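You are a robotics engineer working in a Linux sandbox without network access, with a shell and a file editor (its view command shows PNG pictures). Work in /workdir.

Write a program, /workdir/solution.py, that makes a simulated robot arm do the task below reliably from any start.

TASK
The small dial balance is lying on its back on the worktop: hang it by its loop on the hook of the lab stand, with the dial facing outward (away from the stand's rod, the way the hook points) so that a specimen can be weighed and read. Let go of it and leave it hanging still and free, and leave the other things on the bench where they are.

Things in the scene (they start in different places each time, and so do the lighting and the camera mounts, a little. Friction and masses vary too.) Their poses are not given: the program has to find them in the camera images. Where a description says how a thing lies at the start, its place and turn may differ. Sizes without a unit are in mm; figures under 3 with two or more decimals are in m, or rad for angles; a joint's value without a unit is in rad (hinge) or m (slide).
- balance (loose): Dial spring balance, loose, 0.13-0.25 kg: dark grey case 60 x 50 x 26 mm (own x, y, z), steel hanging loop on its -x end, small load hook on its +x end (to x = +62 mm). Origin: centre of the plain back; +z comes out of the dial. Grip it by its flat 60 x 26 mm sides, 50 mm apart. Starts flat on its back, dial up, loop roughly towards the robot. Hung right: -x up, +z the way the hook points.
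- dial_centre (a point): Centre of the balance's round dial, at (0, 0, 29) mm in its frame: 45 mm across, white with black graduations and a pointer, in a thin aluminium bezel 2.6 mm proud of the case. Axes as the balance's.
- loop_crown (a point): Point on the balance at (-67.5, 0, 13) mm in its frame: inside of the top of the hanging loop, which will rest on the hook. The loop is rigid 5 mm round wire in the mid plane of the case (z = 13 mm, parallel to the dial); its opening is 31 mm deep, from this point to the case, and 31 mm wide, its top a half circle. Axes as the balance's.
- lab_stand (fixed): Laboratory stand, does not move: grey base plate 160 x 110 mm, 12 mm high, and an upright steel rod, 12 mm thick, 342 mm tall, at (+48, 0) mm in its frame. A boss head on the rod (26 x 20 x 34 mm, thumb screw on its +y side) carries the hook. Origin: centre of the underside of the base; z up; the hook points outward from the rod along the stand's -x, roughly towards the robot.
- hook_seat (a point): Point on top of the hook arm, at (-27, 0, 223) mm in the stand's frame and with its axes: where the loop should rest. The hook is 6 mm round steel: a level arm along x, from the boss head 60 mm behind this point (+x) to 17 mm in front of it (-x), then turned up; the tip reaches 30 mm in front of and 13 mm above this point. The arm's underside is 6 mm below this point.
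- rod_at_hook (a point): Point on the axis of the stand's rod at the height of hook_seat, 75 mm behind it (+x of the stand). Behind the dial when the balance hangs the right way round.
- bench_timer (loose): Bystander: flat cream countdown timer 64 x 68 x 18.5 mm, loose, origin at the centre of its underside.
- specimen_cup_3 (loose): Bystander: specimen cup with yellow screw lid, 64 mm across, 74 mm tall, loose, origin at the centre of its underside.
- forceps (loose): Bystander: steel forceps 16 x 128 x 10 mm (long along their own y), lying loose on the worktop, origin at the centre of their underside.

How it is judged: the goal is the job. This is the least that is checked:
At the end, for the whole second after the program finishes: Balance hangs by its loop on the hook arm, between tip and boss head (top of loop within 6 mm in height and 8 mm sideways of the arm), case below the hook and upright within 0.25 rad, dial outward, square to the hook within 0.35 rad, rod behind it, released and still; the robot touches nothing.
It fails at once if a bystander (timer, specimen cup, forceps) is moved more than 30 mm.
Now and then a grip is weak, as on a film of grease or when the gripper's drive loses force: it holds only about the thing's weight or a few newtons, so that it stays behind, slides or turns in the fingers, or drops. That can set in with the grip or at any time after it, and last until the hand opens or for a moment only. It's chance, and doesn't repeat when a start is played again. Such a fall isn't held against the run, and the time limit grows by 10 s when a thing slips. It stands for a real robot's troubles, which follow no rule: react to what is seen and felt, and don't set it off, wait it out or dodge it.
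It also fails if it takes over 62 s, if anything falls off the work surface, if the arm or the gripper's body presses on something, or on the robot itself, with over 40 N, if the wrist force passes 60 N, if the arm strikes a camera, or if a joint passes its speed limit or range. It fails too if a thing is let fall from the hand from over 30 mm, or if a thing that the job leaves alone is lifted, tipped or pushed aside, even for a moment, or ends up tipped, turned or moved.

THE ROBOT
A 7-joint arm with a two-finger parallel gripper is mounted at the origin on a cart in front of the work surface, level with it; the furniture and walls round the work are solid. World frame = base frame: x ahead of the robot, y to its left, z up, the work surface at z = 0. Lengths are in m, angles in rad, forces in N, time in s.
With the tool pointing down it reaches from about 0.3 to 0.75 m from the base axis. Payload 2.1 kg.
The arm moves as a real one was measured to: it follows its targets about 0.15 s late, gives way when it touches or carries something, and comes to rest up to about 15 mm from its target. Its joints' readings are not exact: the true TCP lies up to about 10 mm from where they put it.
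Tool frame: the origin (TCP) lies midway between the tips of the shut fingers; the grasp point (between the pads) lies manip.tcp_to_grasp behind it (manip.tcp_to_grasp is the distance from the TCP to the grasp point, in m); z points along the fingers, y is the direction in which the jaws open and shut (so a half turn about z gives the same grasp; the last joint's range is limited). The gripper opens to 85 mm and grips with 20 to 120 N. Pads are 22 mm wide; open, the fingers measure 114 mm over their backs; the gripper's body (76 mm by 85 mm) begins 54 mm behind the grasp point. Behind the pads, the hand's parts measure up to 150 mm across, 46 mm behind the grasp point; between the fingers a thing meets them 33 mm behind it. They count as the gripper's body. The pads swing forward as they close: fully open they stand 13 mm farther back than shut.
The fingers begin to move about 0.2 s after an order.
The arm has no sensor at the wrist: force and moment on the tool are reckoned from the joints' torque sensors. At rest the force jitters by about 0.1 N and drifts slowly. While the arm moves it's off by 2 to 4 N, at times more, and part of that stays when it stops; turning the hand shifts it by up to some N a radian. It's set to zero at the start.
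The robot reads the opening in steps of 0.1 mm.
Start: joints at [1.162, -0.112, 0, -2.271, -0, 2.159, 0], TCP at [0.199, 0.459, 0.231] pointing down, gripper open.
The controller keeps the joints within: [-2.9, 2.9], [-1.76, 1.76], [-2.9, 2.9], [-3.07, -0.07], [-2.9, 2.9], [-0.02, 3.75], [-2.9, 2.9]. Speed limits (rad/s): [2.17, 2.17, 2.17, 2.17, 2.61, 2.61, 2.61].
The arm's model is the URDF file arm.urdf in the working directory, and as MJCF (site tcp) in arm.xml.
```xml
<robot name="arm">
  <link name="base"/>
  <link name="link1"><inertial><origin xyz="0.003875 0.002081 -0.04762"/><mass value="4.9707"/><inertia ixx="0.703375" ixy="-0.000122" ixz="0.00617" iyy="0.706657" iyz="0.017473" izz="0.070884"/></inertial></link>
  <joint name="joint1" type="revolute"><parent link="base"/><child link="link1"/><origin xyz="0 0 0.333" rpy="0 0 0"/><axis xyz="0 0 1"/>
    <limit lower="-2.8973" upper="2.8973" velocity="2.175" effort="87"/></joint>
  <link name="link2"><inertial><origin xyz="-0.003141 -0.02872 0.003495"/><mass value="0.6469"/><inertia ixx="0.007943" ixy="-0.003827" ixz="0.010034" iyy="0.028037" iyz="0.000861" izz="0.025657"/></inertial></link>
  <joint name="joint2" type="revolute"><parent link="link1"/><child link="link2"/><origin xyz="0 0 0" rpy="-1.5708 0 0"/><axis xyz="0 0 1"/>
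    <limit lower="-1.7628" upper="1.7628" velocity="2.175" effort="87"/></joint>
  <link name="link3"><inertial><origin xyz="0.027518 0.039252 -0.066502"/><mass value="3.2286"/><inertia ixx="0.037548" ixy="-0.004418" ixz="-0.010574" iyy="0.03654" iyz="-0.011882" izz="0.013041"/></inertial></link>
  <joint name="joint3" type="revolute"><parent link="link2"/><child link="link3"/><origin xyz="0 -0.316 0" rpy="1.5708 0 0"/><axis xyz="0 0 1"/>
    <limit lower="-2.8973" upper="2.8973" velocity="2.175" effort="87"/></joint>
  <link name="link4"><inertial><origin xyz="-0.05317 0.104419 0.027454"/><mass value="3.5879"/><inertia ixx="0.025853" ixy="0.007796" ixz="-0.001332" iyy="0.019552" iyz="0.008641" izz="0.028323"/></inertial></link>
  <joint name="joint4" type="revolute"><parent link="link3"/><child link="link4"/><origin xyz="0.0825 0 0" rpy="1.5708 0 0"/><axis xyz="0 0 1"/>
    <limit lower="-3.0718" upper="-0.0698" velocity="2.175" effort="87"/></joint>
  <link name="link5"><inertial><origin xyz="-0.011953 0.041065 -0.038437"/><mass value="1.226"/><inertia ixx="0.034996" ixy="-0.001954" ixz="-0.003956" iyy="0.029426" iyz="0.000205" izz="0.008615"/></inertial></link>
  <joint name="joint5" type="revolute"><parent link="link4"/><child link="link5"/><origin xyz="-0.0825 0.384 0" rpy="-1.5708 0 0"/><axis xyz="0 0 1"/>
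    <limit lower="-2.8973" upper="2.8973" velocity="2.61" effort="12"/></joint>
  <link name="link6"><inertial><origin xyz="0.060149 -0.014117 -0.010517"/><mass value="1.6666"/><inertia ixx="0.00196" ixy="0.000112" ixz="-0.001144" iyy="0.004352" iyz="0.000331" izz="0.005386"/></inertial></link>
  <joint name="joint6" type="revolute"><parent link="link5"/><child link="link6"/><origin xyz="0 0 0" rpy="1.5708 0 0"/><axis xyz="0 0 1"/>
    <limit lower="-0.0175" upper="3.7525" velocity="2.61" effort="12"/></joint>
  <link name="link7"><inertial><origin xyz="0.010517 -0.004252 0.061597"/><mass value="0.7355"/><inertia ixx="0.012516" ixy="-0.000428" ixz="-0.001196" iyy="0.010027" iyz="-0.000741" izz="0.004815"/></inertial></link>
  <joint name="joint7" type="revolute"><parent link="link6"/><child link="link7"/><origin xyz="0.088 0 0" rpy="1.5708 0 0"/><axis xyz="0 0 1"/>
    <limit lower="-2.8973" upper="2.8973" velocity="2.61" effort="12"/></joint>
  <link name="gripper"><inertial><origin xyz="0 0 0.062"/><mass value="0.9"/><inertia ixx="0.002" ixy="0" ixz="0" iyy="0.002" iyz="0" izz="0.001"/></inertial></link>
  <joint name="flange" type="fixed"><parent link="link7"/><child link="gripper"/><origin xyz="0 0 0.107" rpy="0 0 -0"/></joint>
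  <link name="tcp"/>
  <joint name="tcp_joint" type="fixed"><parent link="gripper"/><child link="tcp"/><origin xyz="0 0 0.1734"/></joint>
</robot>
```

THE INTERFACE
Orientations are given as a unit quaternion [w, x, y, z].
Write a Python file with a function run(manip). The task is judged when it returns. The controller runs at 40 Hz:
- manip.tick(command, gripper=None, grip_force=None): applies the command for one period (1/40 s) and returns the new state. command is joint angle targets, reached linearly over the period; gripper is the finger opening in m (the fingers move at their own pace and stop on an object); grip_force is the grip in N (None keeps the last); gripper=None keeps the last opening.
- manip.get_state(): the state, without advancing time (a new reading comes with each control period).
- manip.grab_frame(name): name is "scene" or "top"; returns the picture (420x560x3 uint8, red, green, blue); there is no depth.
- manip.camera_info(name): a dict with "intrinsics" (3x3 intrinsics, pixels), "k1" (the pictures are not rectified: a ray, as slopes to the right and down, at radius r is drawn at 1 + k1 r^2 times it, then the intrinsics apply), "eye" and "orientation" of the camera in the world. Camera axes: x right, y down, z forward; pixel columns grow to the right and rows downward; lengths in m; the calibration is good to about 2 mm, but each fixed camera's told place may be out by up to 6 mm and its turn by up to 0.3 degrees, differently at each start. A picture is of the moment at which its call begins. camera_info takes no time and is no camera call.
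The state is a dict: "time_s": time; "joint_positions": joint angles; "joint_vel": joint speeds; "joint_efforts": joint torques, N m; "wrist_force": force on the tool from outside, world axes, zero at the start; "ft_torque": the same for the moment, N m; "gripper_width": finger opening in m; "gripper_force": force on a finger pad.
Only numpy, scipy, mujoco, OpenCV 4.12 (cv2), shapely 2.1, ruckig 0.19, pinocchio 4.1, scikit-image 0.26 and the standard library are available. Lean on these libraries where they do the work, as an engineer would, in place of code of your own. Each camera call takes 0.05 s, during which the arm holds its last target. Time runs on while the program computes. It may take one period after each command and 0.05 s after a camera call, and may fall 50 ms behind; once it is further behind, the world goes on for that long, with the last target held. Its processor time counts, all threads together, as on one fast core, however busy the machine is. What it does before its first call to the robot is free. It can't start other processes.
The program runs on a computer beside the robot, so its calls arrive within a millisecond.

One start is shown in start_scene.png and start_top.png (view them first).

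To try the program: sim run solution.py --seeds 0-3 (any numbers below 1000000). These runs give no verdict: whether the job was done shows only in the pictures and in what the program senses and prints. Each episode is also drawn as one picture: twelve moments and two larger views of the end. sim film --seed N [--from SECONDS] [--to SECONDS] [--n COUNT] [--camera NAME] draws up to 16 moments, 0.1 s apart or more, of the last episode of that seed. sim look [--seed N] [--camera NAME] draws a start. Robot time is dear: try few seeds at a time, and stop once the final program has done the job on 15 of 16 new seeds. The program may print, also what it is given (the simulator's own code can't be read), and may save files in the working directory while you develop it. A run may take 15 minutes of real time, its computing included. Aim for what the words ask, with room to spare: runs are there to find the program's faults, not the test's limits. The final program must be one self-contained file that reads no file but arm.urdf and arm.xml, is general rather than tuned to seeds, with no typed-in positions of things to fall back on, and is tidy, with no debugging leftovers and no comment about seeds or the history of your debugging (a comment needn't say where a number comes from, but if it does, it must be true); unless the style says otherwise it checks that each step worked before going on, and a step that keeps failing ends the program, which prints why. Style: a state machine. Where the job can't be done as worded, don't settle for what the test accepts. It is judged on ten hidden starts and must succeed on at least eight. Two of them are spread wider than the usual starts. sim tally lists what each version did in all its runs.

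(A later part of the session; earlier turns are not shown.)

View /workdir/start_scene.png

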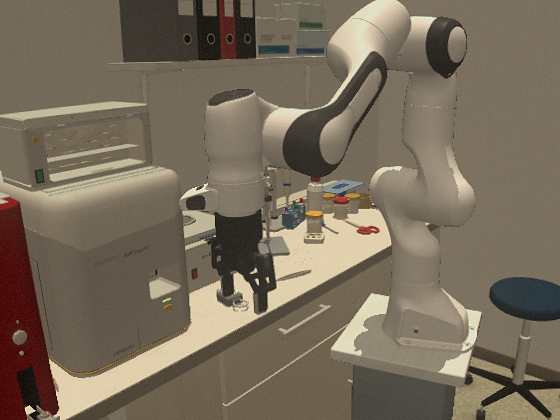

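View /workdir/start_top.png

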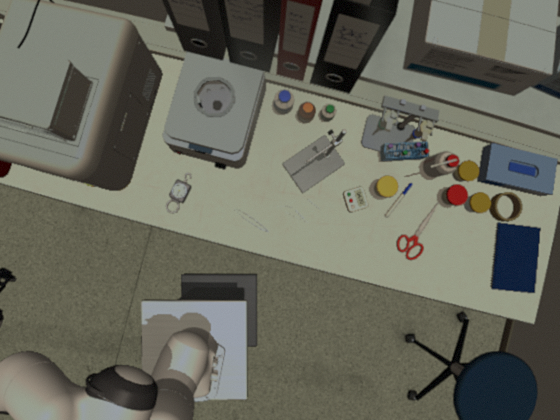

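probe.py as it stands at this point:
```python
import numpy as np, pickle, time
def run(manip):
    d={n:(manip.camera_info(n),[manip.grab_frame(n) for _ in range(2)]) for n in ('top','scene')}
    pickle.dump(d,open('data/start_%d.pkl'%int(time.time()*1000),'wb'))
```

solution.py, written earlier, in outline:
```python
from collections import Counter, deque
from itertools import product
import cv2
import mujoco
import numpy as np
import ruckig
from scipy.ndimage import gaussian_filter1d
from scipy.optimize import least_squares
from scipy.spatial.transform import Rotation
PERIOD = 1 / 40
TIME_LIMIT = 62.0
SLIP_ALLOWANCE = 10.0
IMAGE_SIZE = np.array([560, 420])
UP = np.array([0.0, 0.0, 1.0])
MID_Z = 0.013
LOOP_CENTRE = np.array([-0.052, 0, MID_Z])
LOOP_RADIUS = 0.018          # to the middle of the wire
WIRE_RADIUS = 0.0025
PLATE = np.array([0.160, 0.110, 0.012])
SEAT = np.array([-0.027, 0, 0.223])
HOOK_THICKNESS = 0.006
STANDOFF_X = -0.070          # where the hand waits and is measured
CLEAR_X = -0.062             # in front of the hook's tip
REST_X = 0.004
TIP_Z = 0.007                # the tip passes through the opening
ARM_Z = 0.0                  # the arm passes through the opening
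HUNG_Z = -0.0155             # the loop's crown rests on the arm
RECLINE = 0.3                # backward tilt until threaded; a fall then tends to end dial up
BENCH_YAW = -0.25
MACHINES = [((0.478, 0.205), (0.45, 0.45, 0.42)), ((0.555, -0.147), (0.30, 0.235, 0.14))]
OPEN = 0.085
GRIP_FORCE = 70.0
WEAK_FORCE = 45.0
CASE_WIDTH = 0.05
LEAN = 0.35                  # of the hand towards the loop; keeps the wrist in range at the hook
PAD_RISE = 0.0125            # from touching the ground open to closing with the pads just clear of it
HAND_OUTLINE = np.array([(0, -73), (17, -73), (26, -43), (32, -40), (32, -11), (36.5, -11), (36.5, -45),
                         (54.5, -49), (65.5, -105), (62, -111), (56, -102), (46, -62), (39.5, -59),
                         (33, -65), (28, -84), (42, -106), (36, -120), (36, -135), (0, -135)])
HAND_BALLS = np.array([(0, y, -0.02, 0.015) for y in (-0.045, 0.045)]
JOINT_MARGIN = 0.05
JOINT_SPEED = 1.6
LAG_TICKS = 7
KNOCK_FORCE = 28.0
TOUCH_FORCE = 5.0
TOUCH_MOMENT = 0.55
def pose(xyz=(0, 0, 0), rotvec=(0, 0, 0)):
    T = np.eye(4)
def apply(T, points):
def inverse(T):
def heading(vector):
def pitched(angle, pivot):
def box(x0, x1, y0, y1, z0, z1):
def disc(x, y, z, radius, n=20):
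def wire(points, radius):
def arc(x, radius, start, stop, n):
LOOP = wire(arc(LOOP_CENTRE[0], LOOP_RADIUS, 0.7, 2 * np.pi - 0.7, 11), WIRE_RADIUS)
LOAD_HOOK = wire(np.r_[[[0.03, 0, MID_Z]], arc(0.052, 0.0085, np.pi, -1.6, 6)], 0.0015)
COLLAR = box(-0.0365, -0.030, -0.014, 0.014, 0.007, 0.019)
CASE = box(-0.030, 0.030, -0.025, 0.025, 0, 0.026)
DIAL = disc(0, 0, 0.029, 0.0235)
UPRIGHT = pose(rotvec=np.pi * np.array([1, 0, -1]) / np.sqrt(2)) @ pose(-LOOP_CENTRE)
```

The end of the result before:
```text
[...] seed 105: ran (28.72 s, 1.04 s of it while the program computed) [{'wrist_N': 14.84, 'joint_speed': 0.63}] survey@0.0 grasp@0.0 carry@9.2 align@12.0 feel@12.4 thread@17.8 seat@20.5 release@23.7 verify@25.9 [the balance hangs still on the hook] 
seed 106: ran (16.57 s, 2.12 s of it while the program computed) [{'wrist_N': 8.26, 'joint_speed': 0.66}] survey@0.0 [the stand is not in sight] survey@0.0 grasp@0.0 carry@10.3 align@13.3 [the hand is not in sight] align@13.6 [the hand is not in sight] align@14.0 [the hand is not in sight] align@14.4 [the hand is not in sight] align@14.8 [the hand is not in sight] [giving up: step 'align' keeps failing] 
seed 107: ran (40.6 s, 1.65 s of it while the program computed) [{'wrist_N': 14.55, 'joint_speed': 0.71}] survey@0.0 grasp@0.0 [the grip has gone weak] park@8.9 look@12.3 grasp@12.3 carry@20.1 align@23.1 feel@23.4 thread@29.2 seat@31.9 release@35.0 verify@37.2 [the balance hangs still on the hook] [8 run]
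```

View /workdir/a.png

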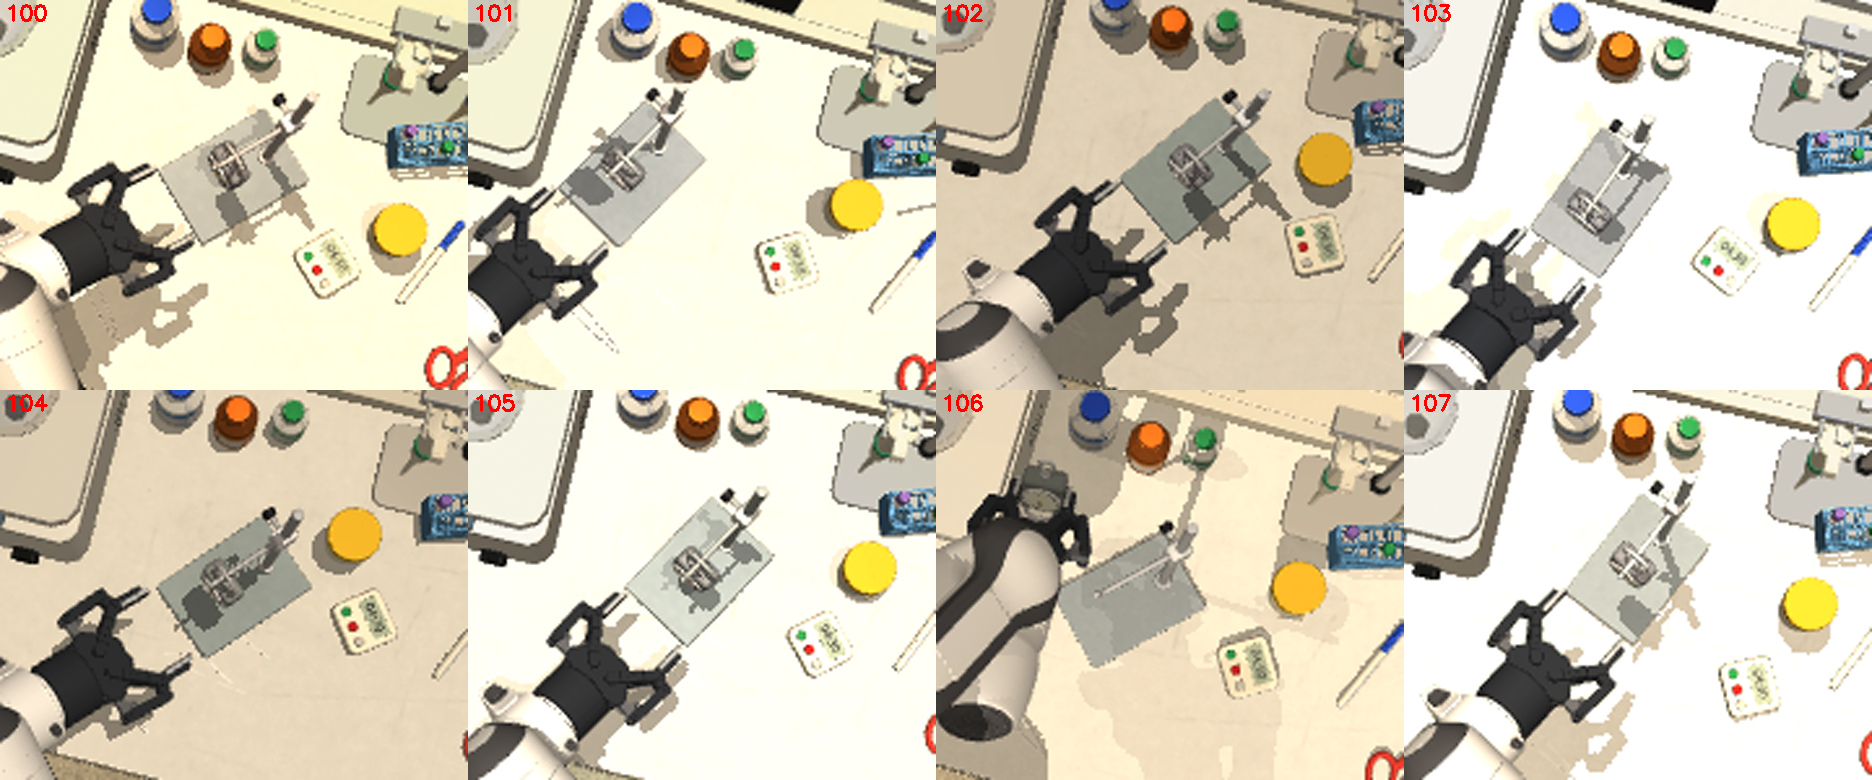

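```bash
cd /workdir; mkdir -p looks; ls data/start* > /tmp/before; sim run probe.py --seeds 106 | head -1; f=$(ls data/start* | grep -v -F -f /tmp/before); mv $f data/s106.pkl; for s in $(seq 200 279); do p=$(sim look --seed $s --camera top | sed 's/picture: //'); cp $p looks/$s.png; done; python3 - <<'E'
import pickle,cv2
d=pickle.load(open('data/s106.pkl','rb')); cv2.imwrite('a.png',cv2.resize(d['top'][1][0][40:300,130:460,::-1],None,fx=4,fy=4,interpolation=cv2.INTER_CUBIC))
E
```

View /workdir/a.png

```text
seed 106: ran (1.5 s)
```

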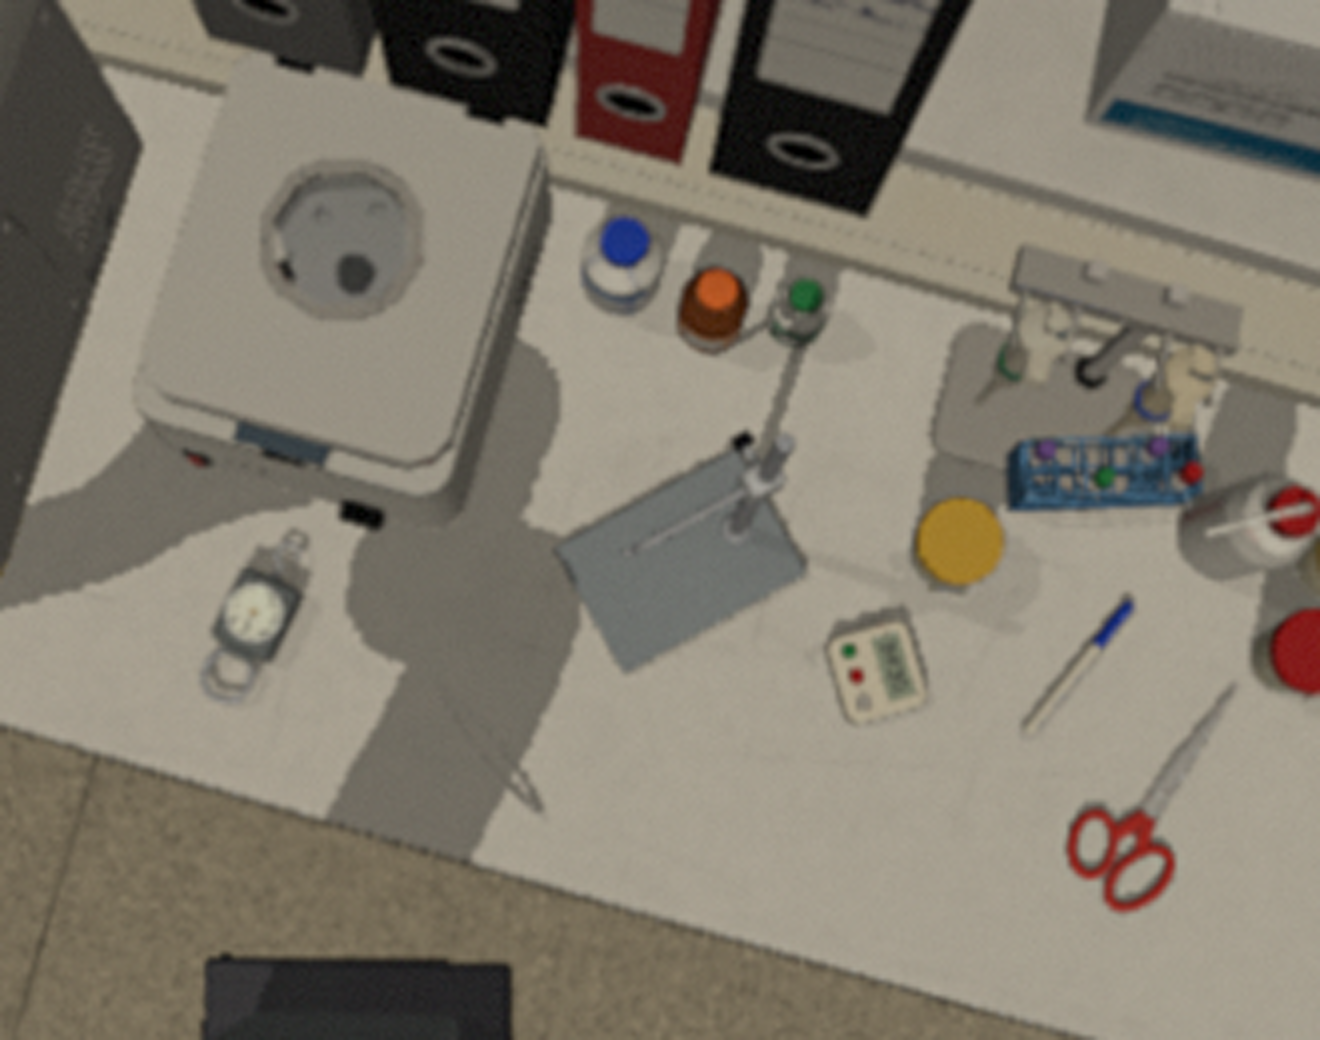

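```bash
cd /workdir; cat > t8.py <<'E'
from solution import *
import pickle,glob,sys
from multiprocessing import Pool
d=pickle.load(open('data/s106.pkl','rb')); c0=d['top'][0]
items=[('106',c0,d['top'][1][0]),('106b',c0,d['top'][1][1])]+[(f[-8:-4],)+(lambda x:(x[0],x[1][0]))(pickle.load(open(f,'rb'))['top']) for f in sorted(glob.glob('data/start*'))]+[(f[6:9],c0,cv2.imread(f)[...,::-1].copy()) for f in sorted(glob.glob('looks/*'))]
def one(it):
    n,c,im=it; cam=Camera(c); g=grey(im); S=find_stand(cam,g); B=find_balance(cam,g); T=[]
    for X,pts,h in((S,[[-.055,0,.233],[-.044,0,.22],[.02,0,.22],[.048,0,.342],*box(-.08,.08,-.055,.055,.012,.012)],40),(B and B[0],[[0,0,.029],*box(-.03,.03,-.025,.025,.026,.026),*arc(-.052,.018,1,5.3,5)],30)):
        if X is None: T.append(np.zeros((200,200 if h==40 else 150,3),np.uint8)); continue
        uv=cam.project(apply(X,pts)); o=np.maximum((uv.min(0)/2+uv.max(0)/2).astype(int)-(h,40),0)
        a=cv2.resize(cv2.convertScaleAbs(im[o[1]:o[1]+80,o[0]:o[0]+2*h,::-1],alpha=1.25),(5*h,200),interpolation=cv2.INTER_CUBIC)
        for p in (uv-o+.5)*2.5-.5: cv2.circle(a,tuple(np.round(p).astype(int).tolist()),1,(0,0,255),-1)
        T.append(a)
    a=np.hstack(T); cv2.putText(a,n,(3,14),0,.5,(255,0,0),2)
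    return a,(n,S,B and B[0],match_lying(cam,g)[1])
if __name__=='__main__':
    R=Pool(4).map(one,items); L=[r[0] for r in R]; pickle.dump([r[1] for r in R],open('det.pkl','wb'))
    while len(L)%50:L.append(L[0]*0)
    for k,nm in enumerate('ab'): cv2.imwrite(nm+'.png',np.vstack([np.hstack(L[i:i+5]) for i in range(50*k,50*k+50,5)]))
    A=np.array([[*S[:2,3],heading(S[:3,0]),*B[:2,3],heading(B[:3,0]),sc] for _,(n,S,B,sc) in R if S is not None and B is not None]); print(len(A),len(R),'\n',np.percentile(A,[0,3,50,97,100],axis=0).round(3))
E
OMP_NUM_THREADS=1 python3 t8.py
```

View /workdir/a.png

View /workdir/b.png

```text
89 94 
 [[ 0.488 -0.44  -1.045  0.447 -0.256 -0.725  0.631]
 [ 0.509 -0.42  -1.035  0.452 -0.224 -0.635  0.705]
 [ 0.552 -0.343 -0.795  0.491  0.011  0.211  0.834]
 [ 0.611 -0.255 -0.548  0.541  0.094  0.86   0.895]
 [ 0.737 -0.235 -0.27   0.562  0.114  2.718  0.913]]
```

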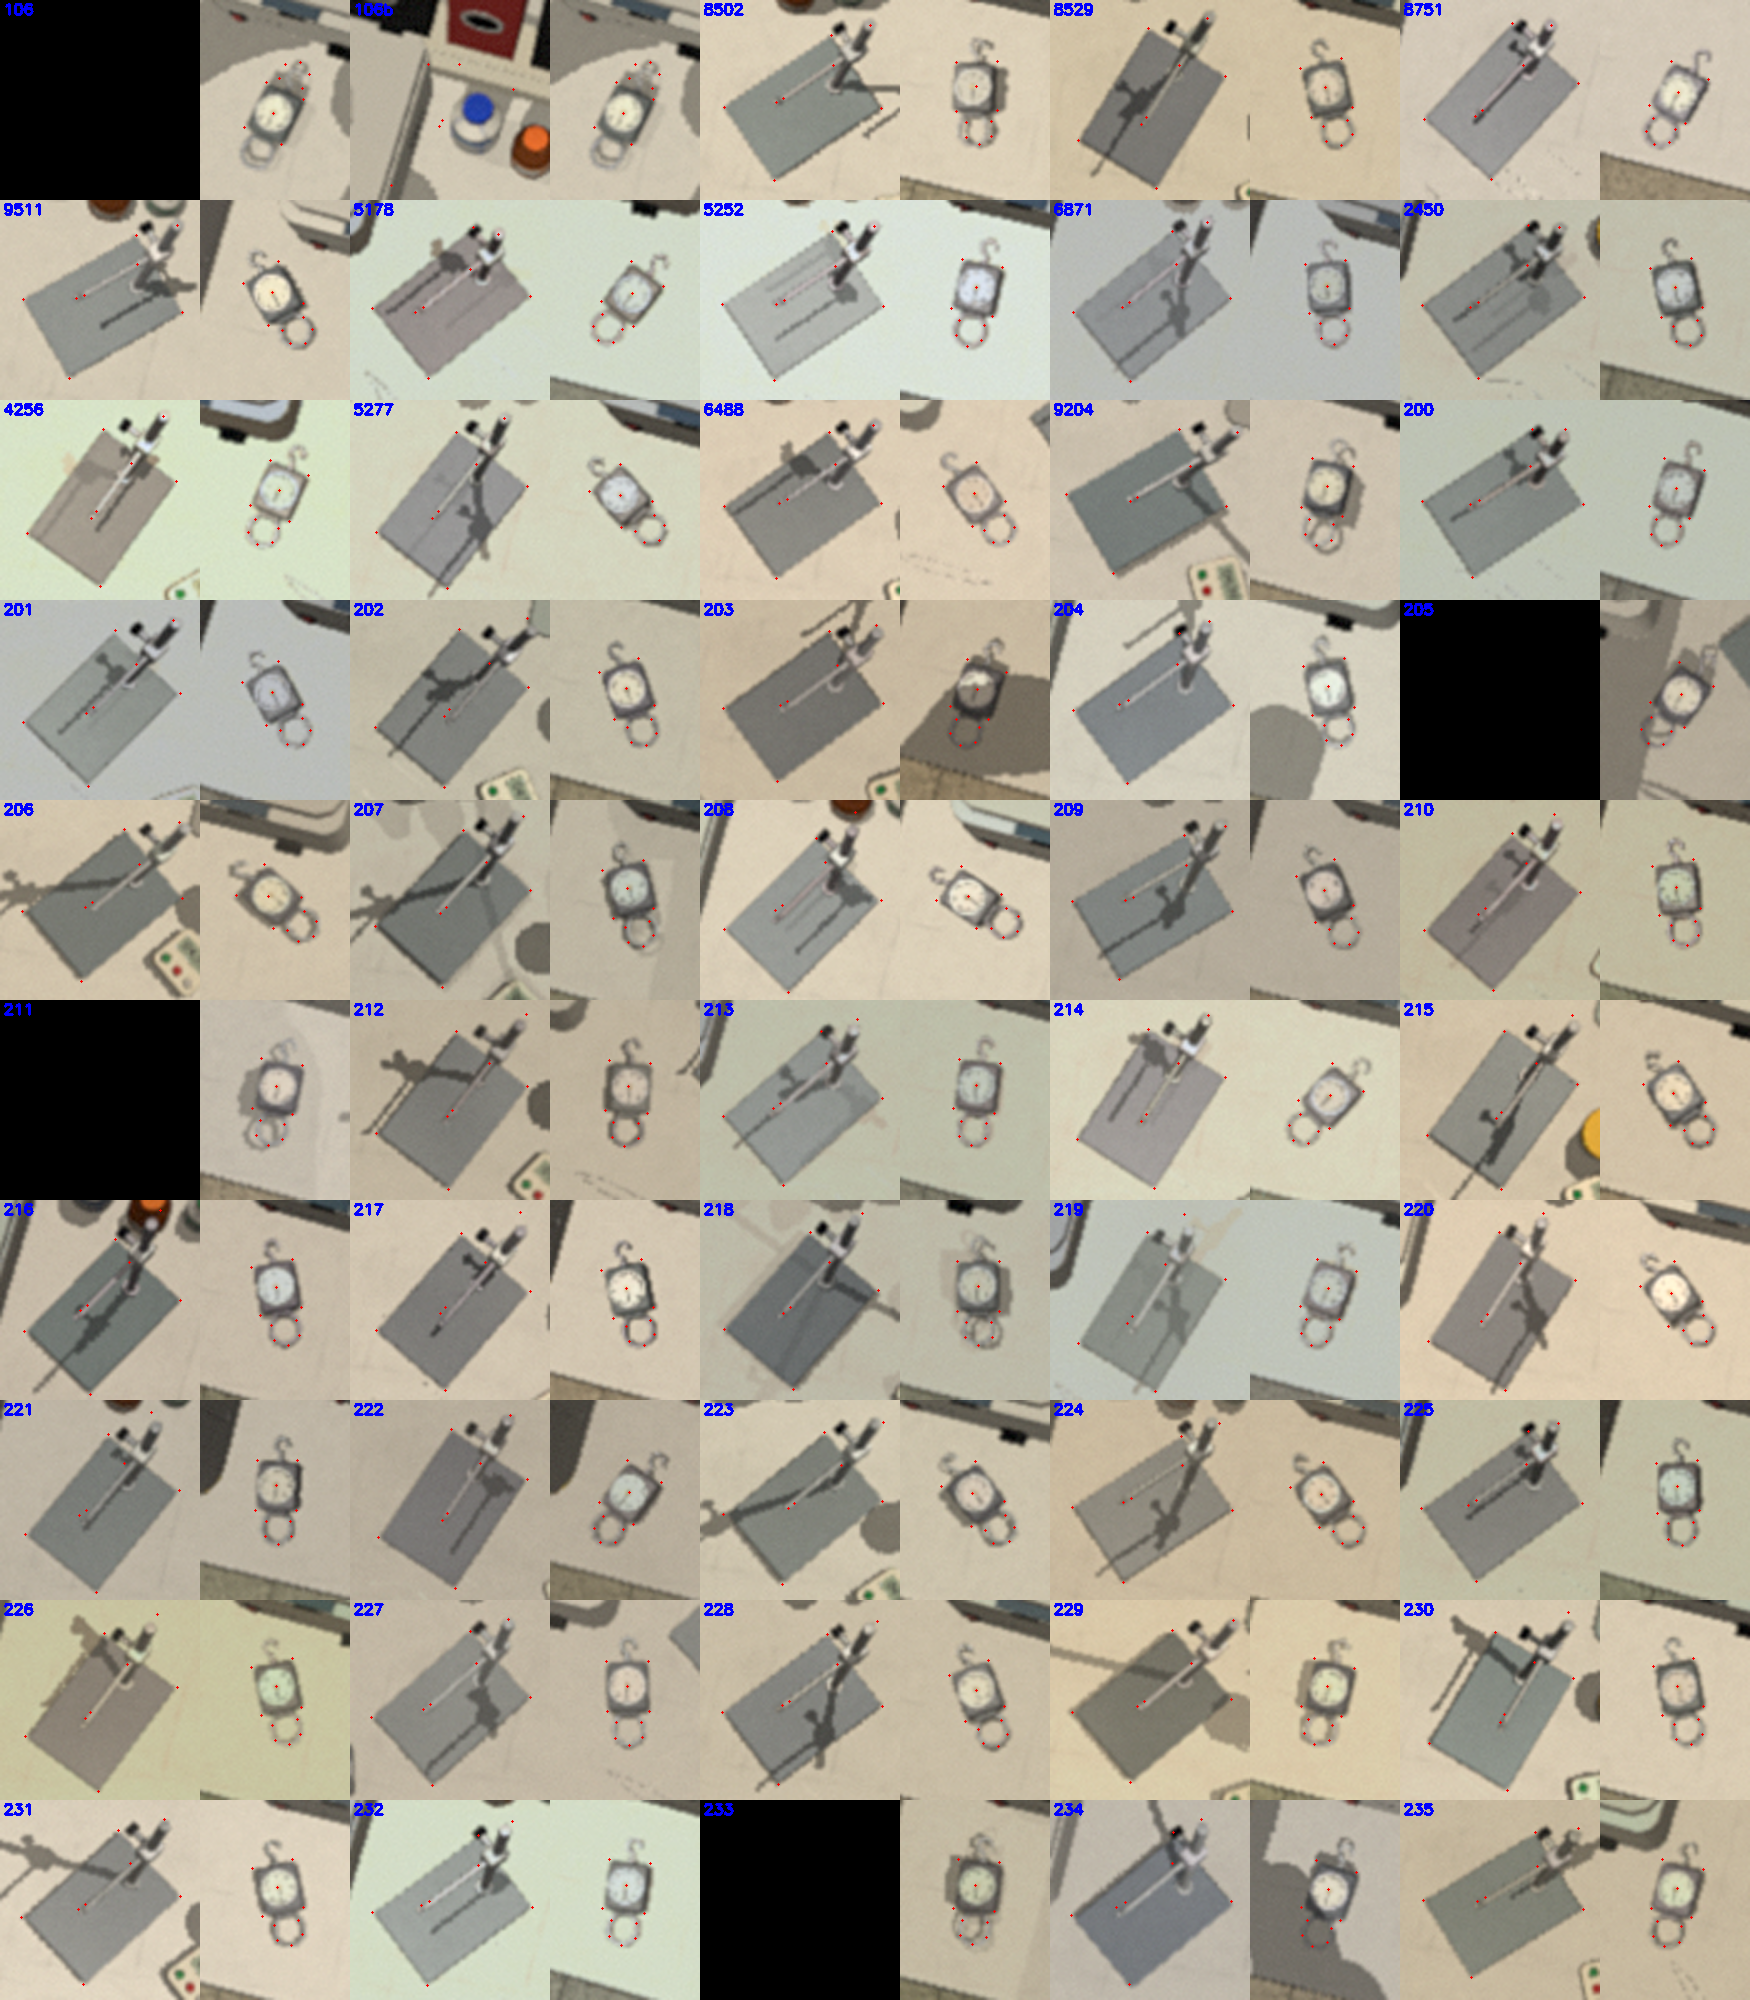

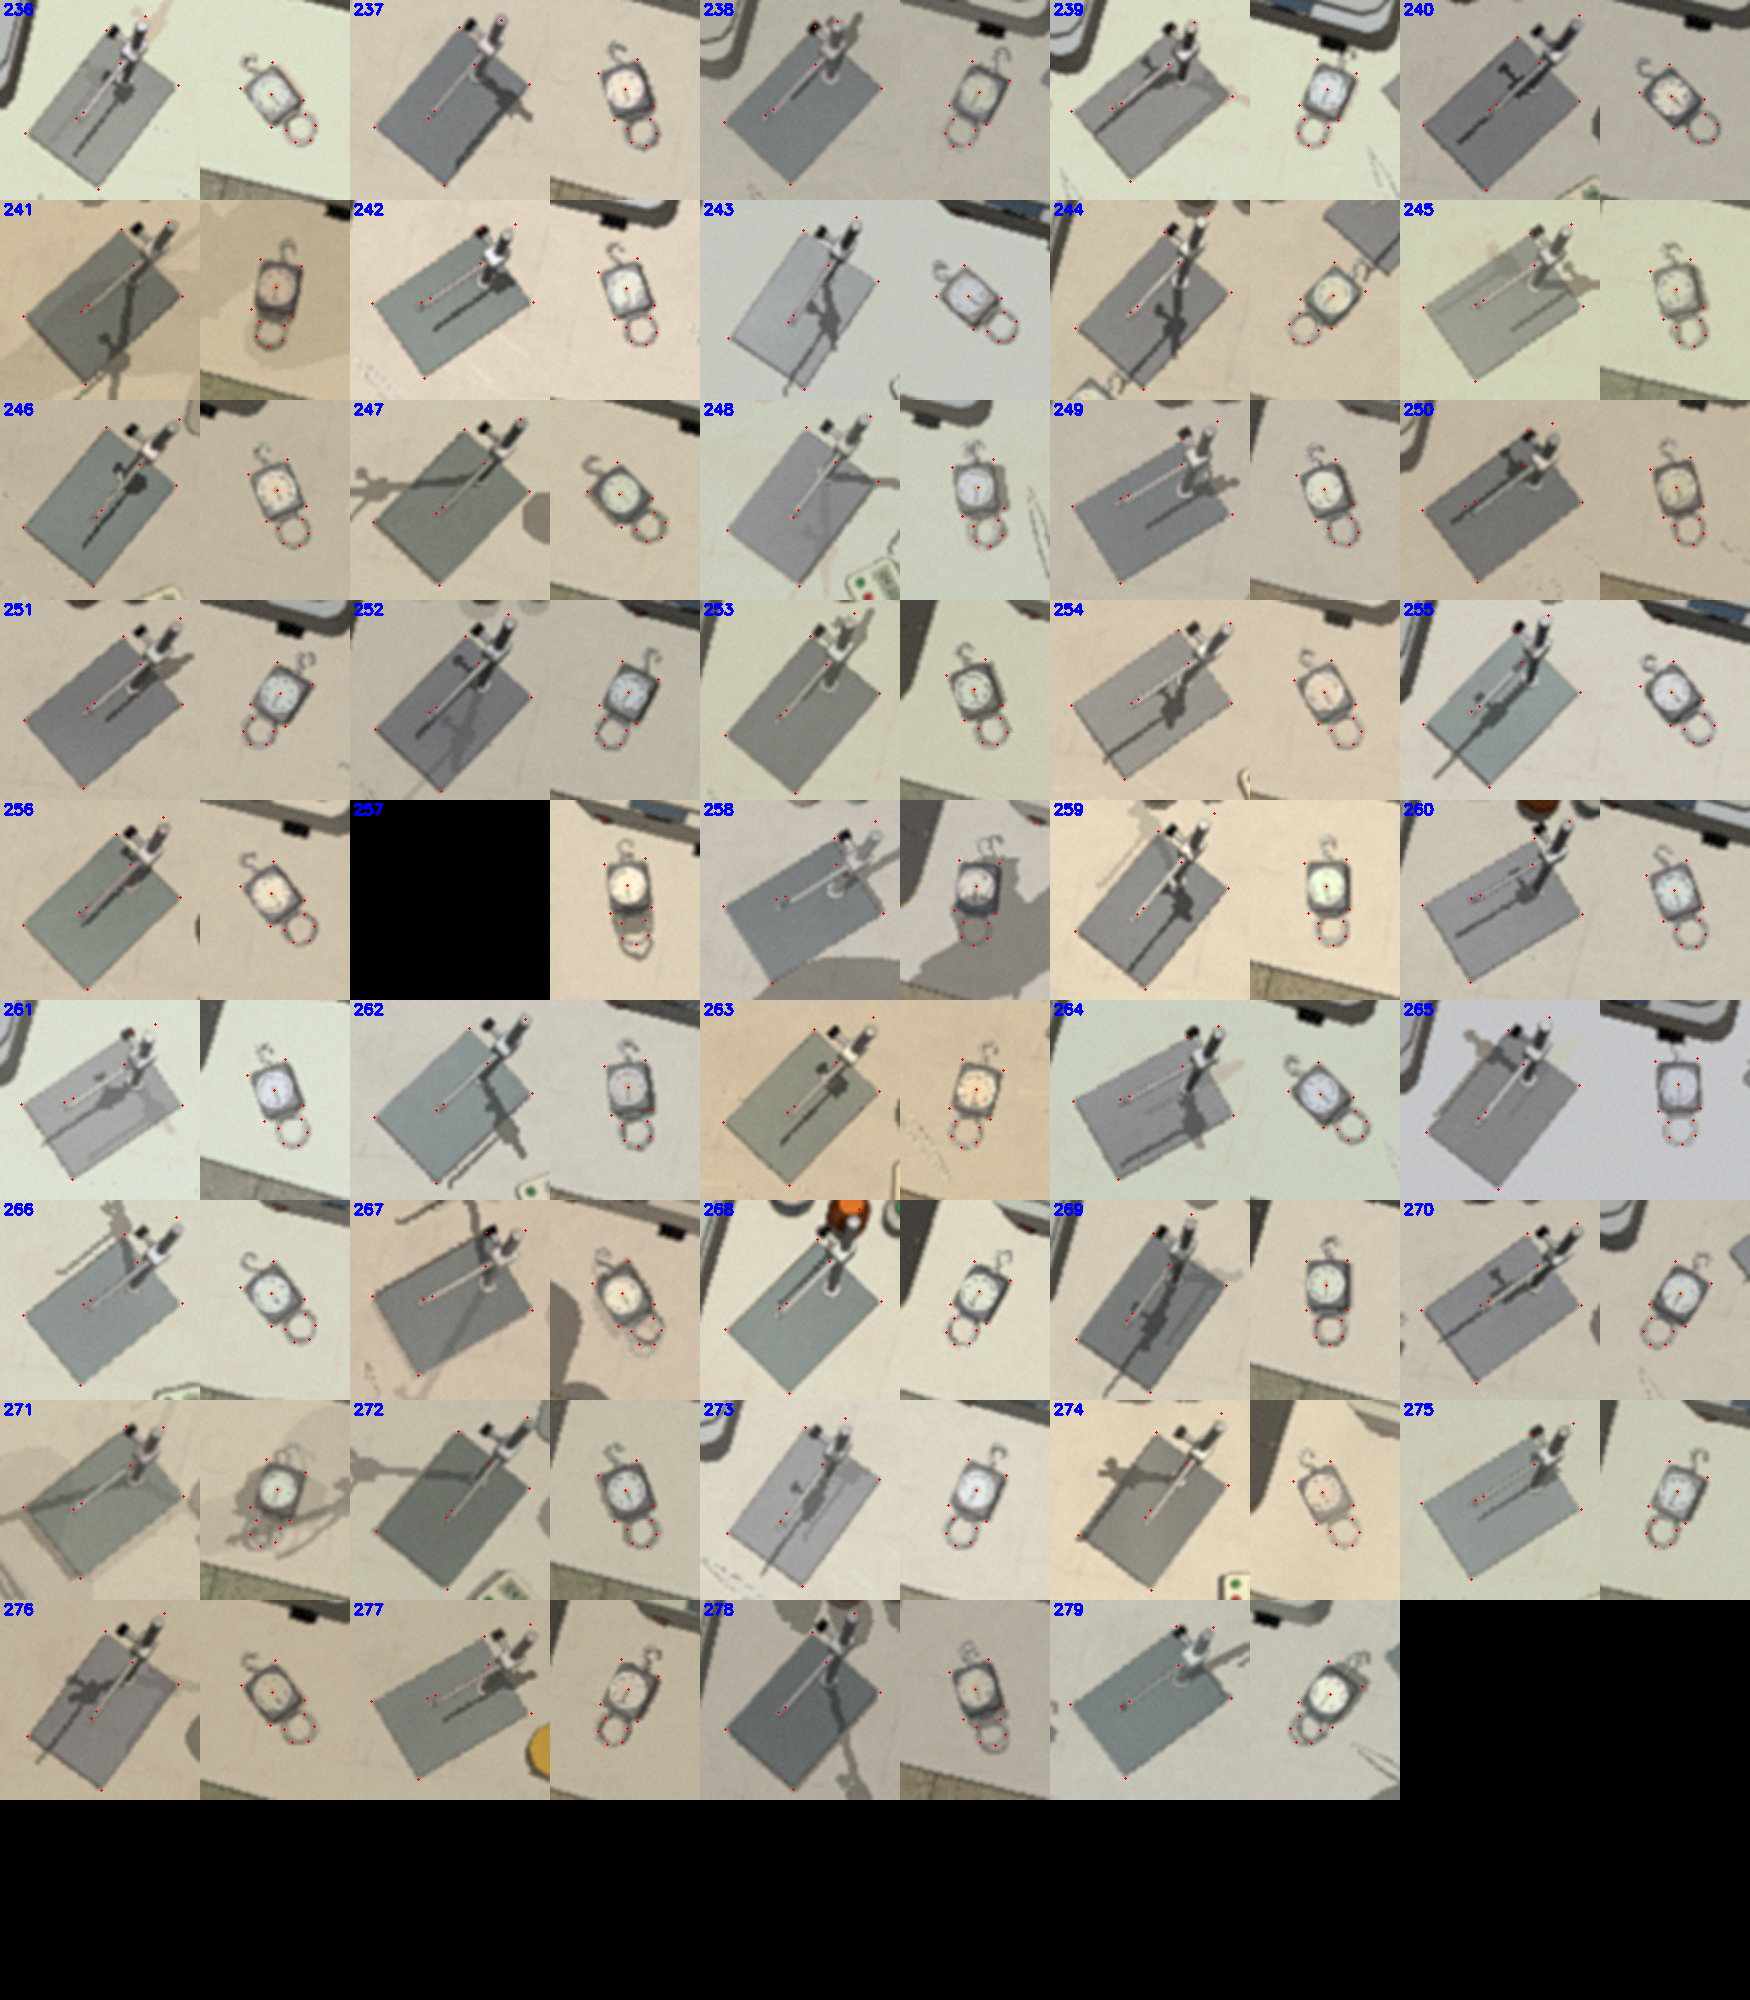

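```bash
cd /workdir; cat > t9.py <<'E'
from solution import *
import pickle,glob
for f in sorted(glob.glob('data/start*')):
    c,im=pickle.load(open(f,'rb'))['top']; cam=Camera(c); g=grey(im[0]); S=find_stand(cam,g)
    G=plane_grid(np.arange(.025,.07,.001),np.arange(.012,.06,.001),.22); v=cam.sample(g,apply(S,G)); lo=v.min(); w=np.maximum(2.2*lo+8-v,0); 
    n,lab=cv2.connectedComponents(np.uint8(w>0)); w=w*(lab==lab.flat[v.argmin()])
    print(((G*w[...,None]).sum((0,1))/w.sum()*1e3).round(1),round(lo),round(float(np.median(cam.sample(g,apply(S,plane_grid(np.arange(-.06,.06,.01),np.arange(-.04,.04,.01),.012)))))),(w>0).sum())
E
python3 t9.py
```

```text
[ 47.8  29.7 220. ] 16 112 43
[ 48.8  28.  220. ] 6 96 22
[ 47.7  29.4 220. ] 20 119 62
[ 48.1  29.6 220. ] 13 117 35
[ 47.8  28.9 220. ] 20 117 60
[ 48.6  29.8 220. ] 12 142 32
[ 49.  29. 220.] 36 116 120
[ 48.2  28.3 220. ] 13 106 40
[ 48.9  29.1 220. ] 17 124 43
[ 49.   28.9 220. ] 15 119 44
[ 49.1  28.7 220. ] 14 108 42
[ 47.9  30.3 220. ] 6 98 22
```

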